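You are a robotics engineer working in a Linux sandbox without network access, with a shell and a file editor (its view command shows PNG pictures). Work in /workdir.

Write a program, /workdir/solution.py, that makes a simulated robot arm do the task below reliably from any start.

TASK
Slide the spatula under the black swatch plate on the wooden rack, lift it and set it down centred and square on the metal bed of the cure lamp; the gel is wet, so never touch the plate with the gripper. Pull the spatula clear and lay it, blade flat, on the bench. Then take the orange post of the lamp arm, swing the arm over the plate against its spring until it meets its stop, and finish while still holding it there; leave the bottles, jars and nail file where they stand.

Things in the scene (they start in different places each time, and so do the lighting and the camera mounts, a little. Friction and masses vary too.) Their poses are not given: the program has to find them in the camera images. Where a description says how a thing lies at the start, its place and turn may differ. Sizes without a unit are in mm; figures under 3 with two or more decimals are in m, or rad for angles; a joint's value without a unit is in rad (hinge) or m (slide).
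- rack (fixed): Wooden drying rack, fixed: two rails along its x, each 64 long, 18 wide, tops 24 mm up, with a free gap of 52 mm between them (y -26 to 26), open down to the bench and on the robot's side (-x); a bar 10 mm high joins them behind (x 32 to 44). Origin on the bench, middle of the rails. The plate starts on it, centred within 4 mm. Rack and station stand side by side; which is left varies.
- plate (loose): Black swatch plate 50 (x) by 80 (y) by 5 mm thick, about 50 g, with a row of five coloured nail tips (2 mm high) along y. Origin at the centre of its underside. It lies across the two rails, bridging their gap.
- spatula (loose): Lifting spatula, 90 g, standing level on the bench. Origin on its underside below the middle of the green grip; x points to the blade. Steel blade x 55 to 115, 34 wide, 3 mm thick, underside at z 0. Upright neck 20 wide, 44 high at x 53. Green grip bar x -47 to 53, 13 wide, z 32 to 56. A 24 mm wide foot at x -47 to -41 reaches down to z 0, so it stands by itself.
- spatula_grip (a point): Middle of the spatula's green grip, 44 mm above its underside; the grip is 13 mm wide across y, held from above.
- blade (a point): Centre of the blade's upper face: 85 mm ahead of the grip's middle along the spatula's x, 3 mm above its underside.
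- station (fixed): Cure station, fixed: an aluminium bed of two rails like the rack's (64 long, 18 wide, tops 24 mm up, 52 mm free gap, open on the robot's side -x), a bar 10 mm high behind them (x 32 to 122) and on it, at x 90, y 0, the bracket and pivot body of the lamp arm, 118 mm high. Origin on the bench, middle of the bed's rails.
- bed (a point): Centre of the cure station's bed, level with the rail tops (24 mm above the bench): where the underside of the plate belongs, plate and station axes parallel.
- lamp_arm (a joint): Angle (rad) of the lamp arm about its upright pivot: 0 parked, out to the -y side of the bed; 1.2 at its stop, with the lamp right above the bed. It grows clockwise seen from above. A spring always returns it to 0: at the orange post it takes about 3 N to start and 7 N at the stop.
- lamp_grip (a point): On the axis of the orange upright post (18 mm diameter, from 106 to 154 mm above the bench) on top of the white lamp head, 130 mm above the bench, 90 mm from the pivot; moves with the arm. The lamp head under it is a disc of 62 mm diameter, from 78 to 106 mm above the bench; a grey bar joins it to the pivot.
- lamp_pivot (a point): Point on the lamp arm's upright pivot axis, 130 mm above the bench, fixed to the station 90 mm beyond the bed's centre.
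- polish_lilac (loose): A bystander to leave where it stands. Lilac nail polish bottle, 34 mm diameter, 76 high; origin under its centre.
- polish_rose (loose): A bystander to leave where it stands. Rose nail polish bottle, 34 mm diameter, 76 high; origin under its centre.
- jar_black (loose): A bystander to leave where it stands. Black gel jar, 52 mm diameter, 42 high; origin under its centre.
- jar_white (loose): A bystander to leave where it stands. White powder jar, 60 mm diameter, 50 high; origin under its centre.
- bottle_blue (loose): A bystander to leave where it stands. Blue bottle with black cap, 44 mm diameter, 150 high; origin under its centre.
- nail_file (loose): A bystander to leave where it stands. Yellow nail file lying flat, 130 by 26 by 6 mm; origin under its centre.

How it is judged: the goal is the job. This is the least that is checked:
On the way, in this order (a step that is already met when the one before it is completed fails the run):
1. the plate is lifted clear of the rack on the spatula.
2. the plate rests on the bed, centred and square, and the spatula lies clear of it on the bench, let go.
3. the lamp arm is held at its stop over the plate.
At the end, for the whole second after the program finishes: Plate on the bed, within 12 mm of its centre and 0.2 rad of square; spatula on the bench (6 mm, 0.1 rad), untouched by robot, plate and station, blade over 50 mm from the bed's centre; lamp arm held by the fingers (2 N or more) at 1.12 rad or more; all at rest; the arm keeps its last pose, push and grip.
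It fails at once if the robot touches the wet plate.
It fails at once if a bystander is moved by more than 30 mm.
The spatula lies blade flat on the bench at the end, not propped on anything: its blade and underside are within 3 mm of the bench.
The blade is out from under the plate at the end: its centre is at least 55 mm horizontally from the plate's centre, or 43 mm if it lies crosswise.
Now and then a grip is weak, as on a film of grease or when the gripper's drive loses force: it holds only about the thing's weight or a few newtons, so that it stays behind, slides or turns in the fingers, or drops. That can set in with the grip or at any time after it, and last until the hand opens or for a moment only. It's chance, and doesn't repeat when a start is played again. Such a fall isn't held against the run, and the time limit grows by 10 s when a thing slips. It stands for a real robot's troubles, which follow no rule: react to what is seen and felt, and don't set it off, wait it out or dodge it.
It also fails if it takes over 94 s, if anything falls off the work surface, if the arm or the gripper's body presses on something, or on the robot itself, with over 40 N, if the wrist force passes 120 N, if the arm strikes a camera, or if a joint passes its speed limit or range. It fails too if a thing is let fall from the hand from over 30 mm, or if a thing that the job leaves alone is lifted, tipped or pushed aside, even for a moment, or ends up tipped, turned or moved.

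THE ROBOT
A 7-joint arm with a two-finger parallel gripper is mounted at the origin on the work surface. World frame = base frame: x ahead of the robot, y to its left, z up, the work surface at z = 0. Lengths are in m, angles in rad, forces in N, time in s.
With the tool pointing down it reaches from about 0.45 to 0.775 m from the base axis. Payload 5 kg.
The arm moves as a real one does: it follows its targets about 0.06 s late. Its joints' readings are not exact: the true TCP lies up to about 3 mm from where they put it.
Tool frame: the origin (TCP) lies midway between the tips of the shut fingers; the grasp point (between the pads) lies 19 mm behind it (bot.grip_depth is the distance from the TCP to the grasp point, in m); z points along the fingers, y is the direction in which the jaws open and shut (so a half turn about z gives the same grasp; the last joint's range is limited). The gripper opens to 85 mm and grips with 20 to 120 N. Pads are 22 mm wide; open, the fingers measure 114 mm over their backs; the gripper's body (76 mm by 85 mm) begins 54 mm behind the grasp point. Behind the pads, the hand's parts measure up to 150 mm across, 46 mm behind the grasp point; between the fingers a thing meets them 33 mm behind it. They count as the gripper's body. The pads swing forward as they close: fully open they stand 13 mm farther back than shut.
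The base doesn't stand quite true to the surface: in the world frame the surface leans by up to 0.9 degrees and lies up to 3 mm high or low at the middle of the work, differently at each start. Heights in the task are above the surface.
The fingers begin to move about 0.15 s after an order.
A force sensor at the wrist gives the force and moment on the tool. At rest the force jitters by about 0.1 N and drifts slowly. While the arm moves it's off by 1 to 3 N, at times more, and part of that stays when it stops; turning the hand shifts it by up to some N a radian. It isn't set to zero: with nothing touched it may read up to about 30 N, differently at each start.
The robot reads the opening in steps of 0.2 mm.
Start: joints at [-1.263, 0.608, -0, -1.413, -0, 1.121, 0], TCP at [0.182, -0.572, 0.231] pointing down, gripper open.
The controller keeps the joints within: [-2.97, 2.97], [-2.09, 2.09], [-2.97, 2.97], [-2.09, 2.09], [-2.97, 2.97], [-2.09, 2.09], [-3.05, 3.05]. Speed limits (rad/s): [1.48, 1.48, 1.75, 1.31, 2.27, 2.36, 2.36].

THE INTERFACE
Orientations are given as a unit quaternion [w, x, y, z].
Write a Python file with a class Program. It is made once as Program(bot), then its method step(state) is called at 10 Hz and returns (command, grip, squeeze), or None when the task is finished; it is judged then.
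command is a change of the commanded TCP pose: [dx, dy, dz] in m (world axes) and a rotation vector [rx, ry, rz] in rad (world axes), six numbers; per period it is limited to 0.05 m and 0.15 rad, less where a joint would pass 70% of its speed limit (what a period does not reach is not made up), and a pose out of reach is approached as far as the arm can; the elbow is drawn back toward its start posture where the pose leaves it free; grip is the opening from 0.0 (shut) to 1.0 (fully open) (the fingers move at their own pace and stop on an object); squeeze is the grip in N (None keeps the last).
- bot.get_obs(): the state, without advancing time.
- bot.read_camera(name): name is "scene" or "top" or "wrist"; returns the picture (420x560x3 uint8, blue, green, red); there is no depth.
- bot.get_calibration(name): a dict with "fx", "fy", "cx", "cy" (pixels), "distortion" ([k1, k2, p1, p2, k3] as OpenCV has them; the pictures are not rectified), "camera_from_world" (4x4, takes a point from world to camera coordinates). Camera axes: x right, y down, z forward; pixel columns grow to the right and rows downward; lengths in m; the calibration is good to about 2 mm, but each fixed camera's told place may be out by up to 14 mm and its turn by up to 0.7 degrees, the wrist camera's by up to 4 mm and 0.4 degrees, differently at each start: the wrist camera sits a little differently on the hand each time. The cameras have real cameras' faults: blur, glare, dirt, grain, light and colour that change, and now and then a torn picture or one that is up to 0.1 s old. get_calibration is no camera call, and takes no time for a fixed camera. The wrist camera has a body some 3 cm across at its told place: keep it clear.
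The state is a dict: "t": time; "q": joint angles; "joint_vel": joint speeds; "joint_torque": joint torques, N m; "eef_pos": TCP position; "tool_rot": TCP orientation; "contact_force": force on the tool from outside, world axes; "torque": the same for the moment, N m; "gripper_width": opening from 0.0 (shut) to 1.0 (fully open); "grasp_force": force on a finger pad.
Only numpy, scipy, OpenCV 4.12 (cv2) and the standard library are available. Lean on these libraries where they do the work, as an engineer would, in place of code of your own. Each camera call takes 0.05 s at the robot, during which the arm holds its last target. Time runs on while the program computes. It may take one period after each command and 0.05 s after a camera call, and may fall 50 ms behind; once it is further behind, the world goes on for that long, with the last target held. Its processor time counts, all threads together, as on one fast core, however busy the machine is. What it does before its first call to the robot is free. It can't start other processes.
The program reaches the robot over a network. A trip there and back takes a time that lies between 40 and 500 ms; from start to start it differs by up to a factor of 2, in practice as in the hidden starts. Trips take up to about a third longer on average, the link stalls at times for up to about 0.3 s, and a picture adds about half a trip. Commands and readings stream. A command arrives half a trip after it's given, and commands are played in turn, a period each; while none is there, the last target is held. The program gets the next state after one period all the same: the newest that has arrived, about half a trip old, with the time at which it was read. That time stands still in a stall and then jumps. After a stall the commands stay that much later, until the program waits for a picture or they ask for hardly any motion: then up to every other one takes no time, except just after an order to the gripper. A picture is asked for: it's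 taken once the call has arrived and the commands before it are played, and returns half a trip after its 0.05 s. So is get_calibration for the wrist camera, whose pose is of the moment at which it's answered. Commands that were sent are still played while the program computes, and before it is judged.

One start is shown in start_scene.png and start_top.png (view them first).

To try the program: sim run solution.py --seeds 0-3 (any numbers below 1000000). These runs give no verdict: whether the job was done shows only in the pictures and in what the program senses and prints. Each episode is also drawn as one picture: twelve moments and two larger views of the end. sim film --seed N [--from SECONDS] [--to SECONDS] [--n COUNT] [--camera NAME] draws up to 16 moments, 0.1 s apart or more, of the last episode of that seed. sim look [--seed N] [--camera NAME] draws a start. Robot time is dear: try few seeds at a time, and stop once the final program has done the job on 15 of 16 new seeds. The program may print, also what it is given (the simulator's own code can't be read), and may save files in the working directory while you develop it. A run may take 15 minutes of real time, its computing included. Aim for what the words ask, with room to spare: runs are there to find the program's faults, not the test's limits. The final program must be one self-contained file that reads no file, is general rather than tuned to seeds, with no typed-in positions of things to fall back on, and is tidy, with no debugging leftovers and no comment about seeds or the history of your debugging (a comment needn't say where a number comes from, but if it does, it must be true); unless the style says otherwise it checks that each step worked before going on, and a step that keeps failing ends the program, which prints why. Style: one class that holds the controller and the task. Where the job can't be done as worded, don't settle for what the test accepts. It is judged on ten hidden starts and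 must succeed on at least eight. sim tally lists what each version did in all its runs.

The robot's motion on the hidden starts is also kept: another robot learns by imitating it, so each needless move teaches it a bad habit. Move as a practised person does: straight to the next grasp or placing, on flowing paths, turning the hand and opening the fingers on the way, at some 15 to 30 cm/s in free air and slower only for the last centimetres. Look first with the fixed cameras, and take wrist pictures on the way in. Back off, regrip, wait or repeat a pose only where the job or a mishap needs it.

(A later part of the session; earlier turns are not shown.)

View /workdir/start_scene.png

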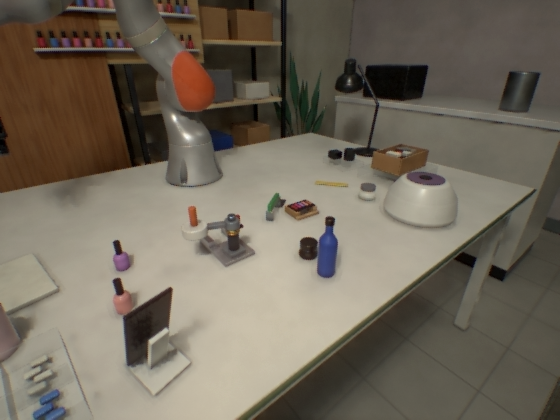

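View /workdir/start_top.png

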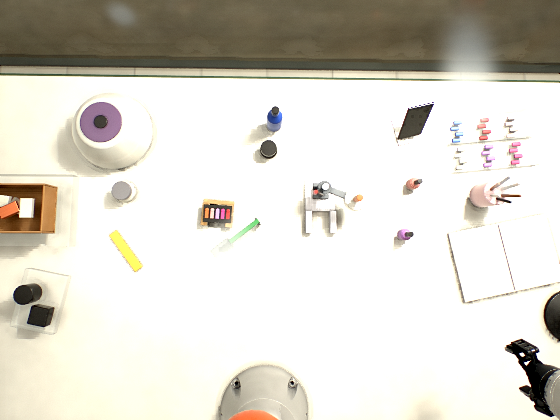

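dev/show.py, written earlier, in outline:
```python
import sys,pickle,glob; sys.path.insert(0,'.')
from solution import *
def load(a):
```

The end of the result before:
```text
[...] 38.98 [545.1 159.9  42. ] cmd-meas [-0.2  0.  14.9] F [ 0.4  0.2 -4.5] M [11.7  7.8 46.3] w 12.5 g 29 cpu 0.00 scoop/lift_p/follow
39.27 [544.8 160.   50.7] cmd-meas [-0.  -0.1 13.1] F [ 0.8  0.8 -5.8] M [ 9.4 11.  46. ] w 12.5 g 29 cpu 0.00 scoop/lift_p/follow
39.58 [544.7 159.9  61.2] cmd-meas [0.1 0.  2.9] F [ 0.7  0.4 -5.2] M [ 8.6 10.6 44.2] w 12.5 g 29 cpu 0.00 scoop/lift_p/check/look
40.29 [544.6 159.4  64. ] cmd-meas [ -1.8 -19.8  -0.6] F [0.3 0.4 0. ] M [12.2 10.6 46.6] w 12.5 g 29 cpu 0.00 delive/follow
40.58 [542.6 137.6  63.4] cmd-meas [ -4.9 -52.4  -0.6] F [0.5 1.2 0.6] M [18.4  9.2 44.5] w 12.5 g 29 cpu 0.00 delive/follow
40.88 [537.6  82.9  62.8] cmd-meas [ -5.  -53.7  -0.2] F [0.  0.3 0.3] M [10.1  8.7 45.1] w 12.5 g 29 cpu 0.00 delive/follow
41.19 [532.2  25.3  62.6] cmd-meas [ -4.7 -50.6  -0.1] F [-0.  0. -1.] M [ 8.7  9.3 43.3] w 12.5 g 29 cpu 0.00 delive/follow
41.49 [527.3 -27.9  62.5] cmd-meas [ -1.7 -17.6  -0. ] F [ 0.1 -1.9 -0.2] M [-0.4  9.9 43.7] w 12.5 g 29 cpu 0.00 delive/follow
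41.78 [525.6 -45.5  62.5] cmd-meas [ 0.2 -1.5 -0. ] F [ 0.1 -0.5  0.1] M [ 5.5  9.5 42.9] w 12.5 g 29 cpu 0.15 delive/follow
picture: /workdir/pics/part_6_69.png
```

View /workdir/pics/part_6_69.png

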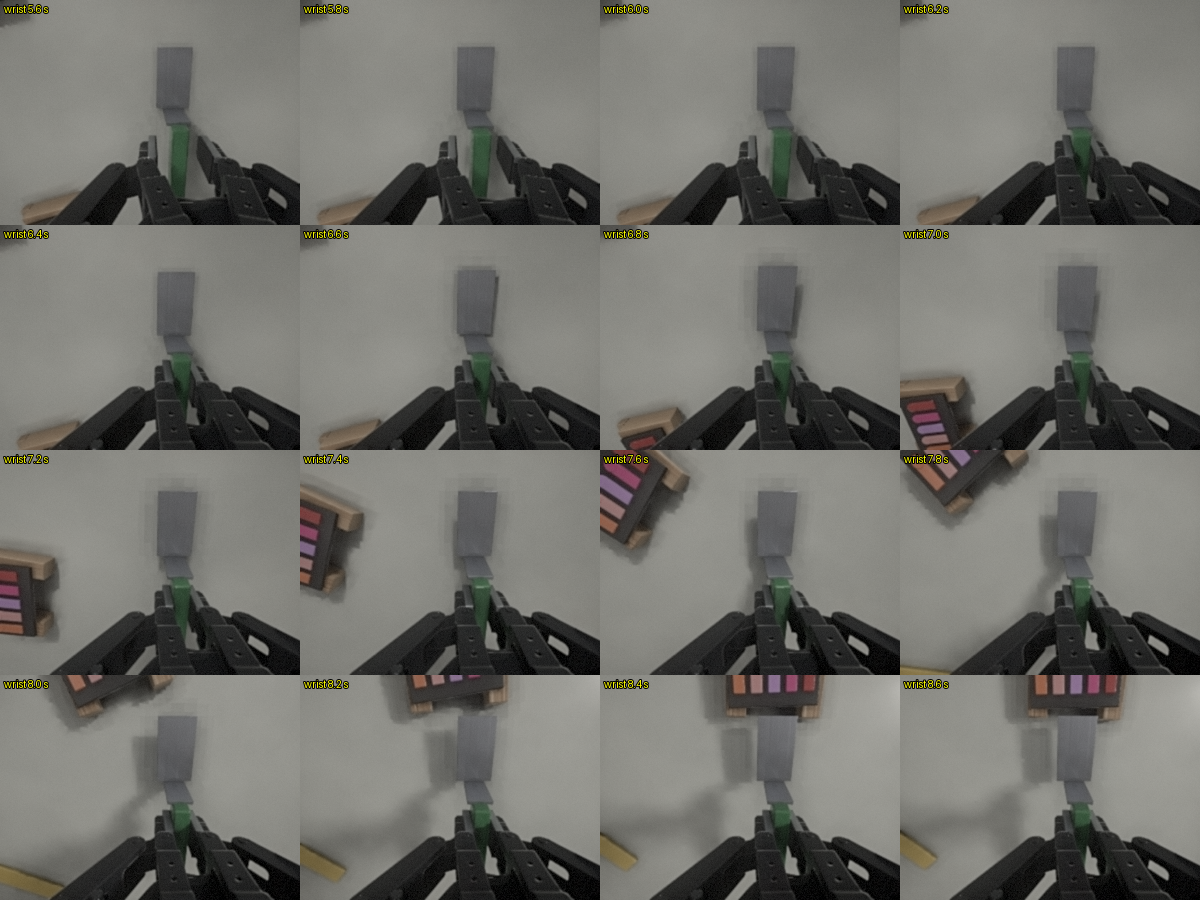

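```bash
cd /workdir; cat > dev/t_g.py <<'E'
import sys; sys.path.insert(0,'dev')
from show import *
for fn in sorted(glob.glob('dev/data/run_*')):
    log,fits=pickle.load(open(fn,'rb'));G=[];L=[];P=[]
    for n,a,r in log:
        if n=='state': st=r
        if n=='cmd' and r is not None and r[1]==0 and 'close' not in a[1]:
            w=st['gripper_width']*85
            if 11<w<15:
                G.append(st['grasp_force'])
                if st['grasp_force']<.8*r[2]: L.append('%.1f:%d'%(st['t'],st['grasp_force']))
            elif 15<w<22: P.append(st['grasp_force'])
            sq=r[2]
    print(fn[-9:-4],sq,np.percentile(G,[0,5,50,100]),np.percentile(P,[0,50,100]) if P else '',L[:14])
class P(Program):
    def refine(s,*a):
        r=super().refine(*a);s.sh=max(s.sh,r[0]);return r
for fn in sorted(glob.glob('dev/data/run_*')):
    log,fits=pickle.load(open(fn,'rb'))
    pics=[(l[1][0],l[2]) for l in log if l[0]=='read_camera'];cal={l[1][0]:l[2] for l in log[::-1] if l[0]=='get_calibration'}
    held=False
    for k,f in enumerate(fits):
        if f[2]!='spatula': continue
        if f[5][1]['spatula']=='hand': held=True;continue
        if not held or f[6]['eef_pos'][2]<.1 or f[6]['gripper_width']*85>39: continue
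        v=make_view(*pics[f[0]-1],cal['wrist']);row=[]
        for slack in (FIXED,FALLEN):
            p=P(None);p.restore(tuple(x.copy() for x in f[5]));p.state=f[6];p.sh=0
            c=np.zeros((6*len(NODES),)*2);n=min(len(p.cov),len(c));c[:n,:n]=p.cov[:n,:n];p.cov=c
            ok=p.find(v,'spatula',0,slack,.3);row.append('%d %s'%(p.sh*100,key_of(p.pose('spatula','bench'))[2:5]*1000))
        print(fn[-9:-4],f[0]-1,*row,sep='   ')
E
OMP_NUM_THREADS=1 python3 dev/t_g.py
```

```text
14347 40.0 [38.9 38.9 38.9 48.1] [42.2 42.3 43.2] []
16091 25.0 [24.5 24.5 24.5 25.3] [30.4 30.6 30.9] []
16092 25.0 [30.1 30.1 30.1 30.7] [30.4 30.8 31.1] []
16093 25.0 [27.1 27.1 27.2 27.9] [30.  30.3 30.6] []
19425 25.0 [28.9 28.9 29.  37.7] [29.7 30.5 31. ] []
19426 25.0 [ 2.6  2.6 28.7 29.6] [29.6 30.5 30.9] ['12.9:7', '13.2:2', '13.3:2', '13.4:2', '13.7:2', '13.8:2', '14.1:2', '14.2:2', '14.2:2', '14.4:2']
19429 25.0 [22.6 25.8 27.9 29.6]  []
19430 25.0 [27.8 27.8 28.  28.9] [29.8 30.5 30.9] []
25408 25.0 [25.  27.8 28.3 29.5]  []
26412 25.0 [25.  25.  28.4 28.9]  []
27403 25.0 [25.  25.  27.5 28. ]  []
28520 25.0 [ 2.3  2.8 27.6 28.9]  ['12.9:10', '13.0:2', '13.1:2', '13.2:2', '13.4:2', '13.5:2', '13.8:2', '13.9:2', '14.0:2', '14.1:2']
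29578 25.0 [ 2.7  3.2 25.  28.8]  ['6.8:17', '6.8:3', '7.0:3', '7.0:2', '7.3:3', '7.4:3', '7.8:3', '7.9:3', '8.0:3', '8.1:3']
30486 25.0 [25.  25.  27.5 28. ]  []
32230 25.0 [25.  26.6 26.6 28. ] [30.6 31.1 31.9] []
6_840 25.0 [ 3.   3.  28.8 29.6] [30.4 30.6 31.1] ['16.9:3', '17.0:3', '17.1:3', '17.4:3', '17.5:3', '17.9:3', '18.0:3', '18.1:3', '18.2:3', '18.3:3', '18.4:3', '18.5:3']
_2038 25.0 [25.  25.  28.2 29.1] [29.7 30.4 31. ] []
_3182 25.0 [27.1 27.1 27.2 28.2] [25.  30.8 31.5] []
_5219 25.0 [25.  25.  28.1 50.1] [30.3 30.7 31.1] []
17439 25.0 [ 2.4  5.4 27.2 29.6] [30.3 31.2 31.7] ['20.8:2', '20.9:2', '21.0:2', '21.2:2', '25.7:6', '25.8:5', '25.9:5', '26.1:5']
29384 25.0 [18.  27.8 32.4 33.8] [30.2 30.6 31.3] ['14.7:18']
30478 25.0 [13.8 15.  29.3 31.2] [30.3 30.7 31.1] ['6.5:15', '6.6:15', '6.7:14', '15.2:15', '15.3:15', '15.4:15', '15.5:14', '15.6:14', '15.7:14', '15.8:13', '15.9:13', '16.0:13', '16.1:15', '16.2:15']
14347   16   85 [-0.   0.5 -0. ]   85 [-0.   0.9 -0. ]
19425   4   80 [-0.  -0.2 -0. ]   87 [-0.  -0.8 -0. ]
19425   5   83 [-0.  -0.2 -0. ]   82 [-0.  -0.6 -0.3]
19426   6   96 [-0.  -0.4 -0. ]   93 [-0.  -0.7 -0.2]
19426   7   96 [-0.  -0.4  0. ]   80 [-0.  -0.9 -0.1]
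19429   8   76 [-0.  -0.2  0. ]   81 [-0.  -0.3  0.4]
19429   9   76 [-0.  -0.3  0. ]   85 [-0.  -0.6 -0. ]
19429   14   76 [-0.  -0.3  0. ]   80 [-0.  -0.5  0. ]
19429   15   81 [-0.  -0.3  0. ]   85 [-0.  -0.5 -0. ]
19429   20   80 [-0.  -0.3  0. ]   80 [-0.  -0.5  0. ]
19429   21   79 [-0.  -0.3  0. ]   81 [-0.  -0.4 -0. ]
19429   26   80 [-0.  -0.2  0. ]   84 [-0.  -0.3  0. ]
19429   27   78 [-0.  -0.2  0. ]   83 [-0.  -0.4 -0. ]
25408   6   87 [-0.   0.5 -0.1]   91 [-0.   0.8 -0.1]
25408   7   71 [-0.   0.4  0. ]   76 [-0.   1.2  0.2]
25408   8   72 [-0.   0.1 -0. ]   80 [-0.   0.7 -0.1]
27403   4   86 [-0.   0.7 -0. ]   87 [-0.   1.  -0.3]
27403   5   90 [-0.   0.7 -0. ]   83 [-0.   1.2  0.4]
27403   6   54 [-0. -0. -0.]   56 [-0.  -0.1 -0.2]
28520   5   92 [-0.  -0.2 -0. ]   88 [-0.  -0.3 -0.1]
28520   8   84 [-0.  -0.3 -0. ]   83 [-0.  -0.6 -0.2]
28520   9   85 [-0.  -0.3 -0. ]   82 [-0.  -0.7 -0.2]
28520   10   84 [-0.  -0.3  0. ]   88 [-0.  -0.5 -0. ]
29578   4   84 [-0.  -0.3 -0. ]   87 [-0.  -0.7 -0.1]
29578   5   42 [-0. -0.  0.]   40 [-0.  -0.3  0.1]
29578   6   45 [-0. -0.  0.]   39 [ 0.  -0.3  0.1]
29578   7   27 [0. 0. 0.]   33 [ 0.  -0.2 -0.2]
30486   4   90 [-0.  -0.5  0.1]   95 [-0.  -1.1  0.1]
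32230   4   91 [-0.  -0.5 -0. ]   92 [-0. -1.  0.]
6_840   7   73 [-0.  -0.5  0. ]   82 [-0.  -1.   0.3]
_2038   8   82 [-0.  -0.5  0. ]   85 [-0.  -1.2 -0.2]
_5219   5   73 [-0.  -0.1  0.1]   70 [-0.  -0.3 -0.1]
_5219   8   77 [-0.  -0.2 -0. ]   77 [-0.  -0.2 -0.1]
17439   8   80 [-0.  -0.3  0.1]   90 [  8.5 -77.5  -9.7]
17439   10   62 [-0.  -0.3  0.1]   82 [-0.  -1.3  0.1]
17439   12   83 [-0.  -0.5  0. ]   81 [-0.  -1.1  0. ]
30478   5   53 [ 0.  -0.  -0.1]   60 [ 0.  -0.2 -0.3]
30478   9   53 [-0.  -0.1  0. ]   85 [ -2.5 -77.9  78.2]
30478   13   73 [-0.   0.   0.1]   95 [-0.   0.1  0. ]
30478   16   75 [-0.  -0.1  0.1]   95 [ 0.   0.  -0.8]
```

```bash
cd /workdir; python3 - <<'E'
import sys; sys.path.insert(0,'dev')
from show import *
log,fits=load('_30478')
for f in fits:
    if f[1]=='wrist':
        p=Program(None);p.restore(f[5]);print(f[0]-1,f[2][:2],int(f[4]*100),'sp',key_of(p.pose('spatula','bench'))*1000,'bench z under %.1f'%((p.pose('bench')@(-.06,.16,0,1))[2]*1000),'cam',key_of(p.local['wrist'])*1000)
E
python3 dev/show.py _30478 pics 5 9 13 16
```

View /workdir/dev/m.png

```text
2 st 74 sp [ -146.3    90.      0.     -0.     -0.  -1770.8] bench z under -1.6 cam [   79.     22.4   143.9  2826.9     1.8 -1571.8]
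2 sp 76 sp [ -144.5    89.1     0.     -0.3    -0.  -1773.1] bench z under -1.7 cam [   79.     22.3   144.4  2826.8     2.7 -1571.5]
3 sp 89 sp [-142.6  146.6   25.4   -2.2 -127.7  132.4] bench z under -1.7 cam [   79.     22.5   144.5  2826.8     2.9 -1571.7]
3 pl 82 sp [-143.8  146.6   24.9   -4.1 -128.   132.6] bench z under -1.4 cam [   78.1    22.7   144.4  2826.3     2.9 -1571.9]
3 ra 91 sp [-143.6  146.6   25.    -4.3 -126.4  132.8] bench z under -1.3 cam [   78.3    22.7   144.3  2826.1     3.  -1571.7]
4 sp 89 sp [-143.5  146.6   25.    -4.9 -125.9  133.4] bench z under -1.3 cam [   78.3    22.7   144.3  2826.1     3.  -1571.8]
5 sp 60 sp [-147.3  146.1    0.    -0.4   -0.4  170.5] bench z under -1.5 cam [   78.4    22.4   144.1  2825.5     4.3 -1571.7]
6 sp 80 sp [-145.9  146.2   -0.6    1.6    1.5  167. ] bench z under -2.0 cam [   78.5    23.2   144.2  2825.3     4.9 -1569.2]
6 pl 86 sp [-145.9  146.6   -0.8    0.3    1.5  167. ] bench z under -1.8 cam [   78.5    23.3   144.3  2825.5     4.4 -1569.3]
6 ra 70 sp [-145.7  146.7   -0.7   -0.1    1.8  167.3] bench z under -1.8 cam [   78.8    23.3   144.3  2825.1     4.4 -1569.4]
7 sp 82 sp [ -79.1  158.1   29.3    0.5 -141.6  124.6] bench z under -1.8 cam [   78.8    23.3   144.3  2825.      4.4 -1569.5]
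7 pl 82 sp [ -78.9  158.1   30.2   -1.9 -132.4  123.3] bench z under -1.9 cam [   79.     23.2   144.2  2826.      4.1 -1569.3]
8 sp 83 sp [ -78.8  158.1   30.1   -1.9 -133.   124. ] bench z under -1.8 cam [   79.1    23.2   144.3  2826.      4.2 -1569.4]
9 pl 90 sp [-79.1 158.   -0.    0.    0.  124. ] bench z under -1.8 cam [   79.     23.2   144.3  2826.1     4.  -1569.4]
9 pl 90 sp [-79.1 158.    0.    0.    0.  124.1] bench z under -1.8 cam [   79.     23.3   144.3  2826.1     3.9 -1569.4]
9 sp 83 sp [-87.7 152.7  -2.3 -79.4  12.8 121.4] bench z under -1.8 cam [   79.     23.3   144.3  2826.1     4.  -1569.4]
10 sp 50 sp [-85.9 152.6   0.8   1.3   1.2 119.5] bench z under -1.8 cam [   79.     23.7   144.3  2826.3     3.6 -1569.3]
10 pl 80 sp [-85.7 152.9   0.5  -0.4   0.8 119.5] bench z under -1.7 cam [   79.1    23.8   144.4  2825.6     2.5 -1569.4]
10 ra 70 sp [-86.  153.    0.6  -1.8   0.7 119.3] bench z under -1.6 cam [   79.1    23.8   144.5  2825.2     2.4 -1569.8]
11 sp 83 sp [-81.1 157.9  39.1  -4.8 -68.9 126. ] bench z under -1.6 cam [   79.1    23.8   144.4  2825.3     2.5 -1569.8]
11 pl 80 sp [-81.  157.8  39.3  -2.9 -66.1 127.5] bench z under -1.8 cam [   79.3    23.8   144.2  2825.3     2.2 -1570. ]
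12 sp 86 sp [-81.  157.8  39.2  -4.  -67.1 126.2] bench z under -1.8 cam [   79.3    23.8   144.3  2825.3     2.3 -1569.8]
13 pl 93 sp [-81.3 157.7   0.    0.    0.  126.2] bench z under -1.7 cam [   79.3    23.8   144.3  2825.4     2.2 -1569.7]
13 pl 93 sp [-81.3 157.7   0.    0.    0.  126.2] bench z under -1.7 cam [   79.2    23.8   144.3  2825.4     2.1 -1569.7]
13 sp 88 sp [ -79.9  153.3    7.8 -108.3  -19.6  123.6] bench z under -1.7 cam [   79.2    23.8   144.3  2825.4     2.2 -1569.7]
14 sp 70 sp [-79.6 153.7  -2.4  -5.3 -70.6 126.5] bench z under -1.7 cam [   79.2    23.5   144.3  2825.6     2.9 -1569.9]
14 pl 80 sp [-79.4 153.9  -2.7  -6.3 -71.1 126.6] bench z under -1.6 cam [   79.2    23.5   144.3  2825.3     2.3 -1569.9]
14 ra 81 sp [-79.8 154.   -2.6  -6.9 -71.3 126.5] bench z under -1.5 cam [   79.3    23.5   144.4  2825.1     2.4 -1570.2]
15 sp 69 sp [-79.7 153.7  -2.9  -6.8 -74.5 126.6] bench z under -1.4 cam [   79.3    23.5   144.5  2825.1     2.3 -1570.1]
16 sp 92 sp [-80.9 154.2   0.    0.   -0.9 120.3] bench z under -1.5 cam [   79.3    23.6   144.5  2824.6     2.3 -1570.1]
17 sp 84 sp [-83.3 154.   -0.2  -6.5  -1.  120.8] bench z under -1.5 cam [   79.6    23.5   144.5  2823.6     2.7 -1570.1]
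17 pl 80 sp [-83.5 154.3  -0.2  -7.3  -1.2 120.8] bench z under -1.4 cam [   79.5    23.5   144.5  2823.7     2.4 -1570.2]
17 ra 72 sp [-83.5 154.4  -0.1  -7.8  -1.1 120.6] bench z under -1.4 cam [   79.5    23.5   144.6  2823.7     2.3 -1570.3]
18 sp 76 sp [-86.9 156.4  37.6   0.7  -0.2 125.7] bench z under -1.4 cam [   79.5    23.5   144.6  2823.6     2.3 -1570.3]
18 pl 85 sp [-86.8 156.5  37.9   0.7   0.3 125.7] bench z under -1.4 cam [   79.5    23.5   144.6  2823.7     2.2 -1570.2]
19 sp 80 sp [-106.   -44.    37.9   -0.    -1.   -26.4] bench z under -1.4 cam [   79.5    23.5   144.6  2823.7     2.2 -1570.2]
19 pl 82 sp [-106.   -43.9   38.     0.1   -0.5  -26.4] bench z under -1.4 cam [   79.5    23.5   144.6  2823.8     2.2 -1570.2]
19 st 79 sp [-107.1  -44.2   38.1   -0.4   -0.3  -26.6] bench z under -1.3 cam [   78.7    23.5   144.7  2823.7     2.2 -1569.9]
20 sp 81 sp [ -92.9 -131.2   11.    -0.2   -0.7  -48.1] bench z under -1.3 cam [   78.7    23.5   144.7  2823.7     2.2 -1569.9]
20 pl 78 sp [ -92.8 -131.2   11.4   -0.9   -0.8  -48.1] bench z under -1.2 cam [   78.7    23.5   144.7  2823.7     2.3 -1569.9]
20 st 80 sp [ -92.8 -131.7   11.6   -0.9   -0.8  -48.3] bench z under -1.2 cam [   78.7    23.5   144.7  2823.3     2.  -1570.1]
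21 st 72 sp [-161.9 -132.     0.     0.     0.   -21.9] bench z under -1.2 cam [   78.     23.6   144.7  2823.      1.4 -1570.3]
21 pl 94 sp [-161.9 -132.     0.     0.     0.   -21.9] bench z under -1.1 cam [   78.     23.6   144.7  2823.      1.2 -1570.3]
21 sp 81 sp [-161.4 -132.8   -0.     0.3    0.1  -19.4] bench z under -1.1 cam [   78.1    23.6   144.7  2822.6     1.4 -1571. ]
```

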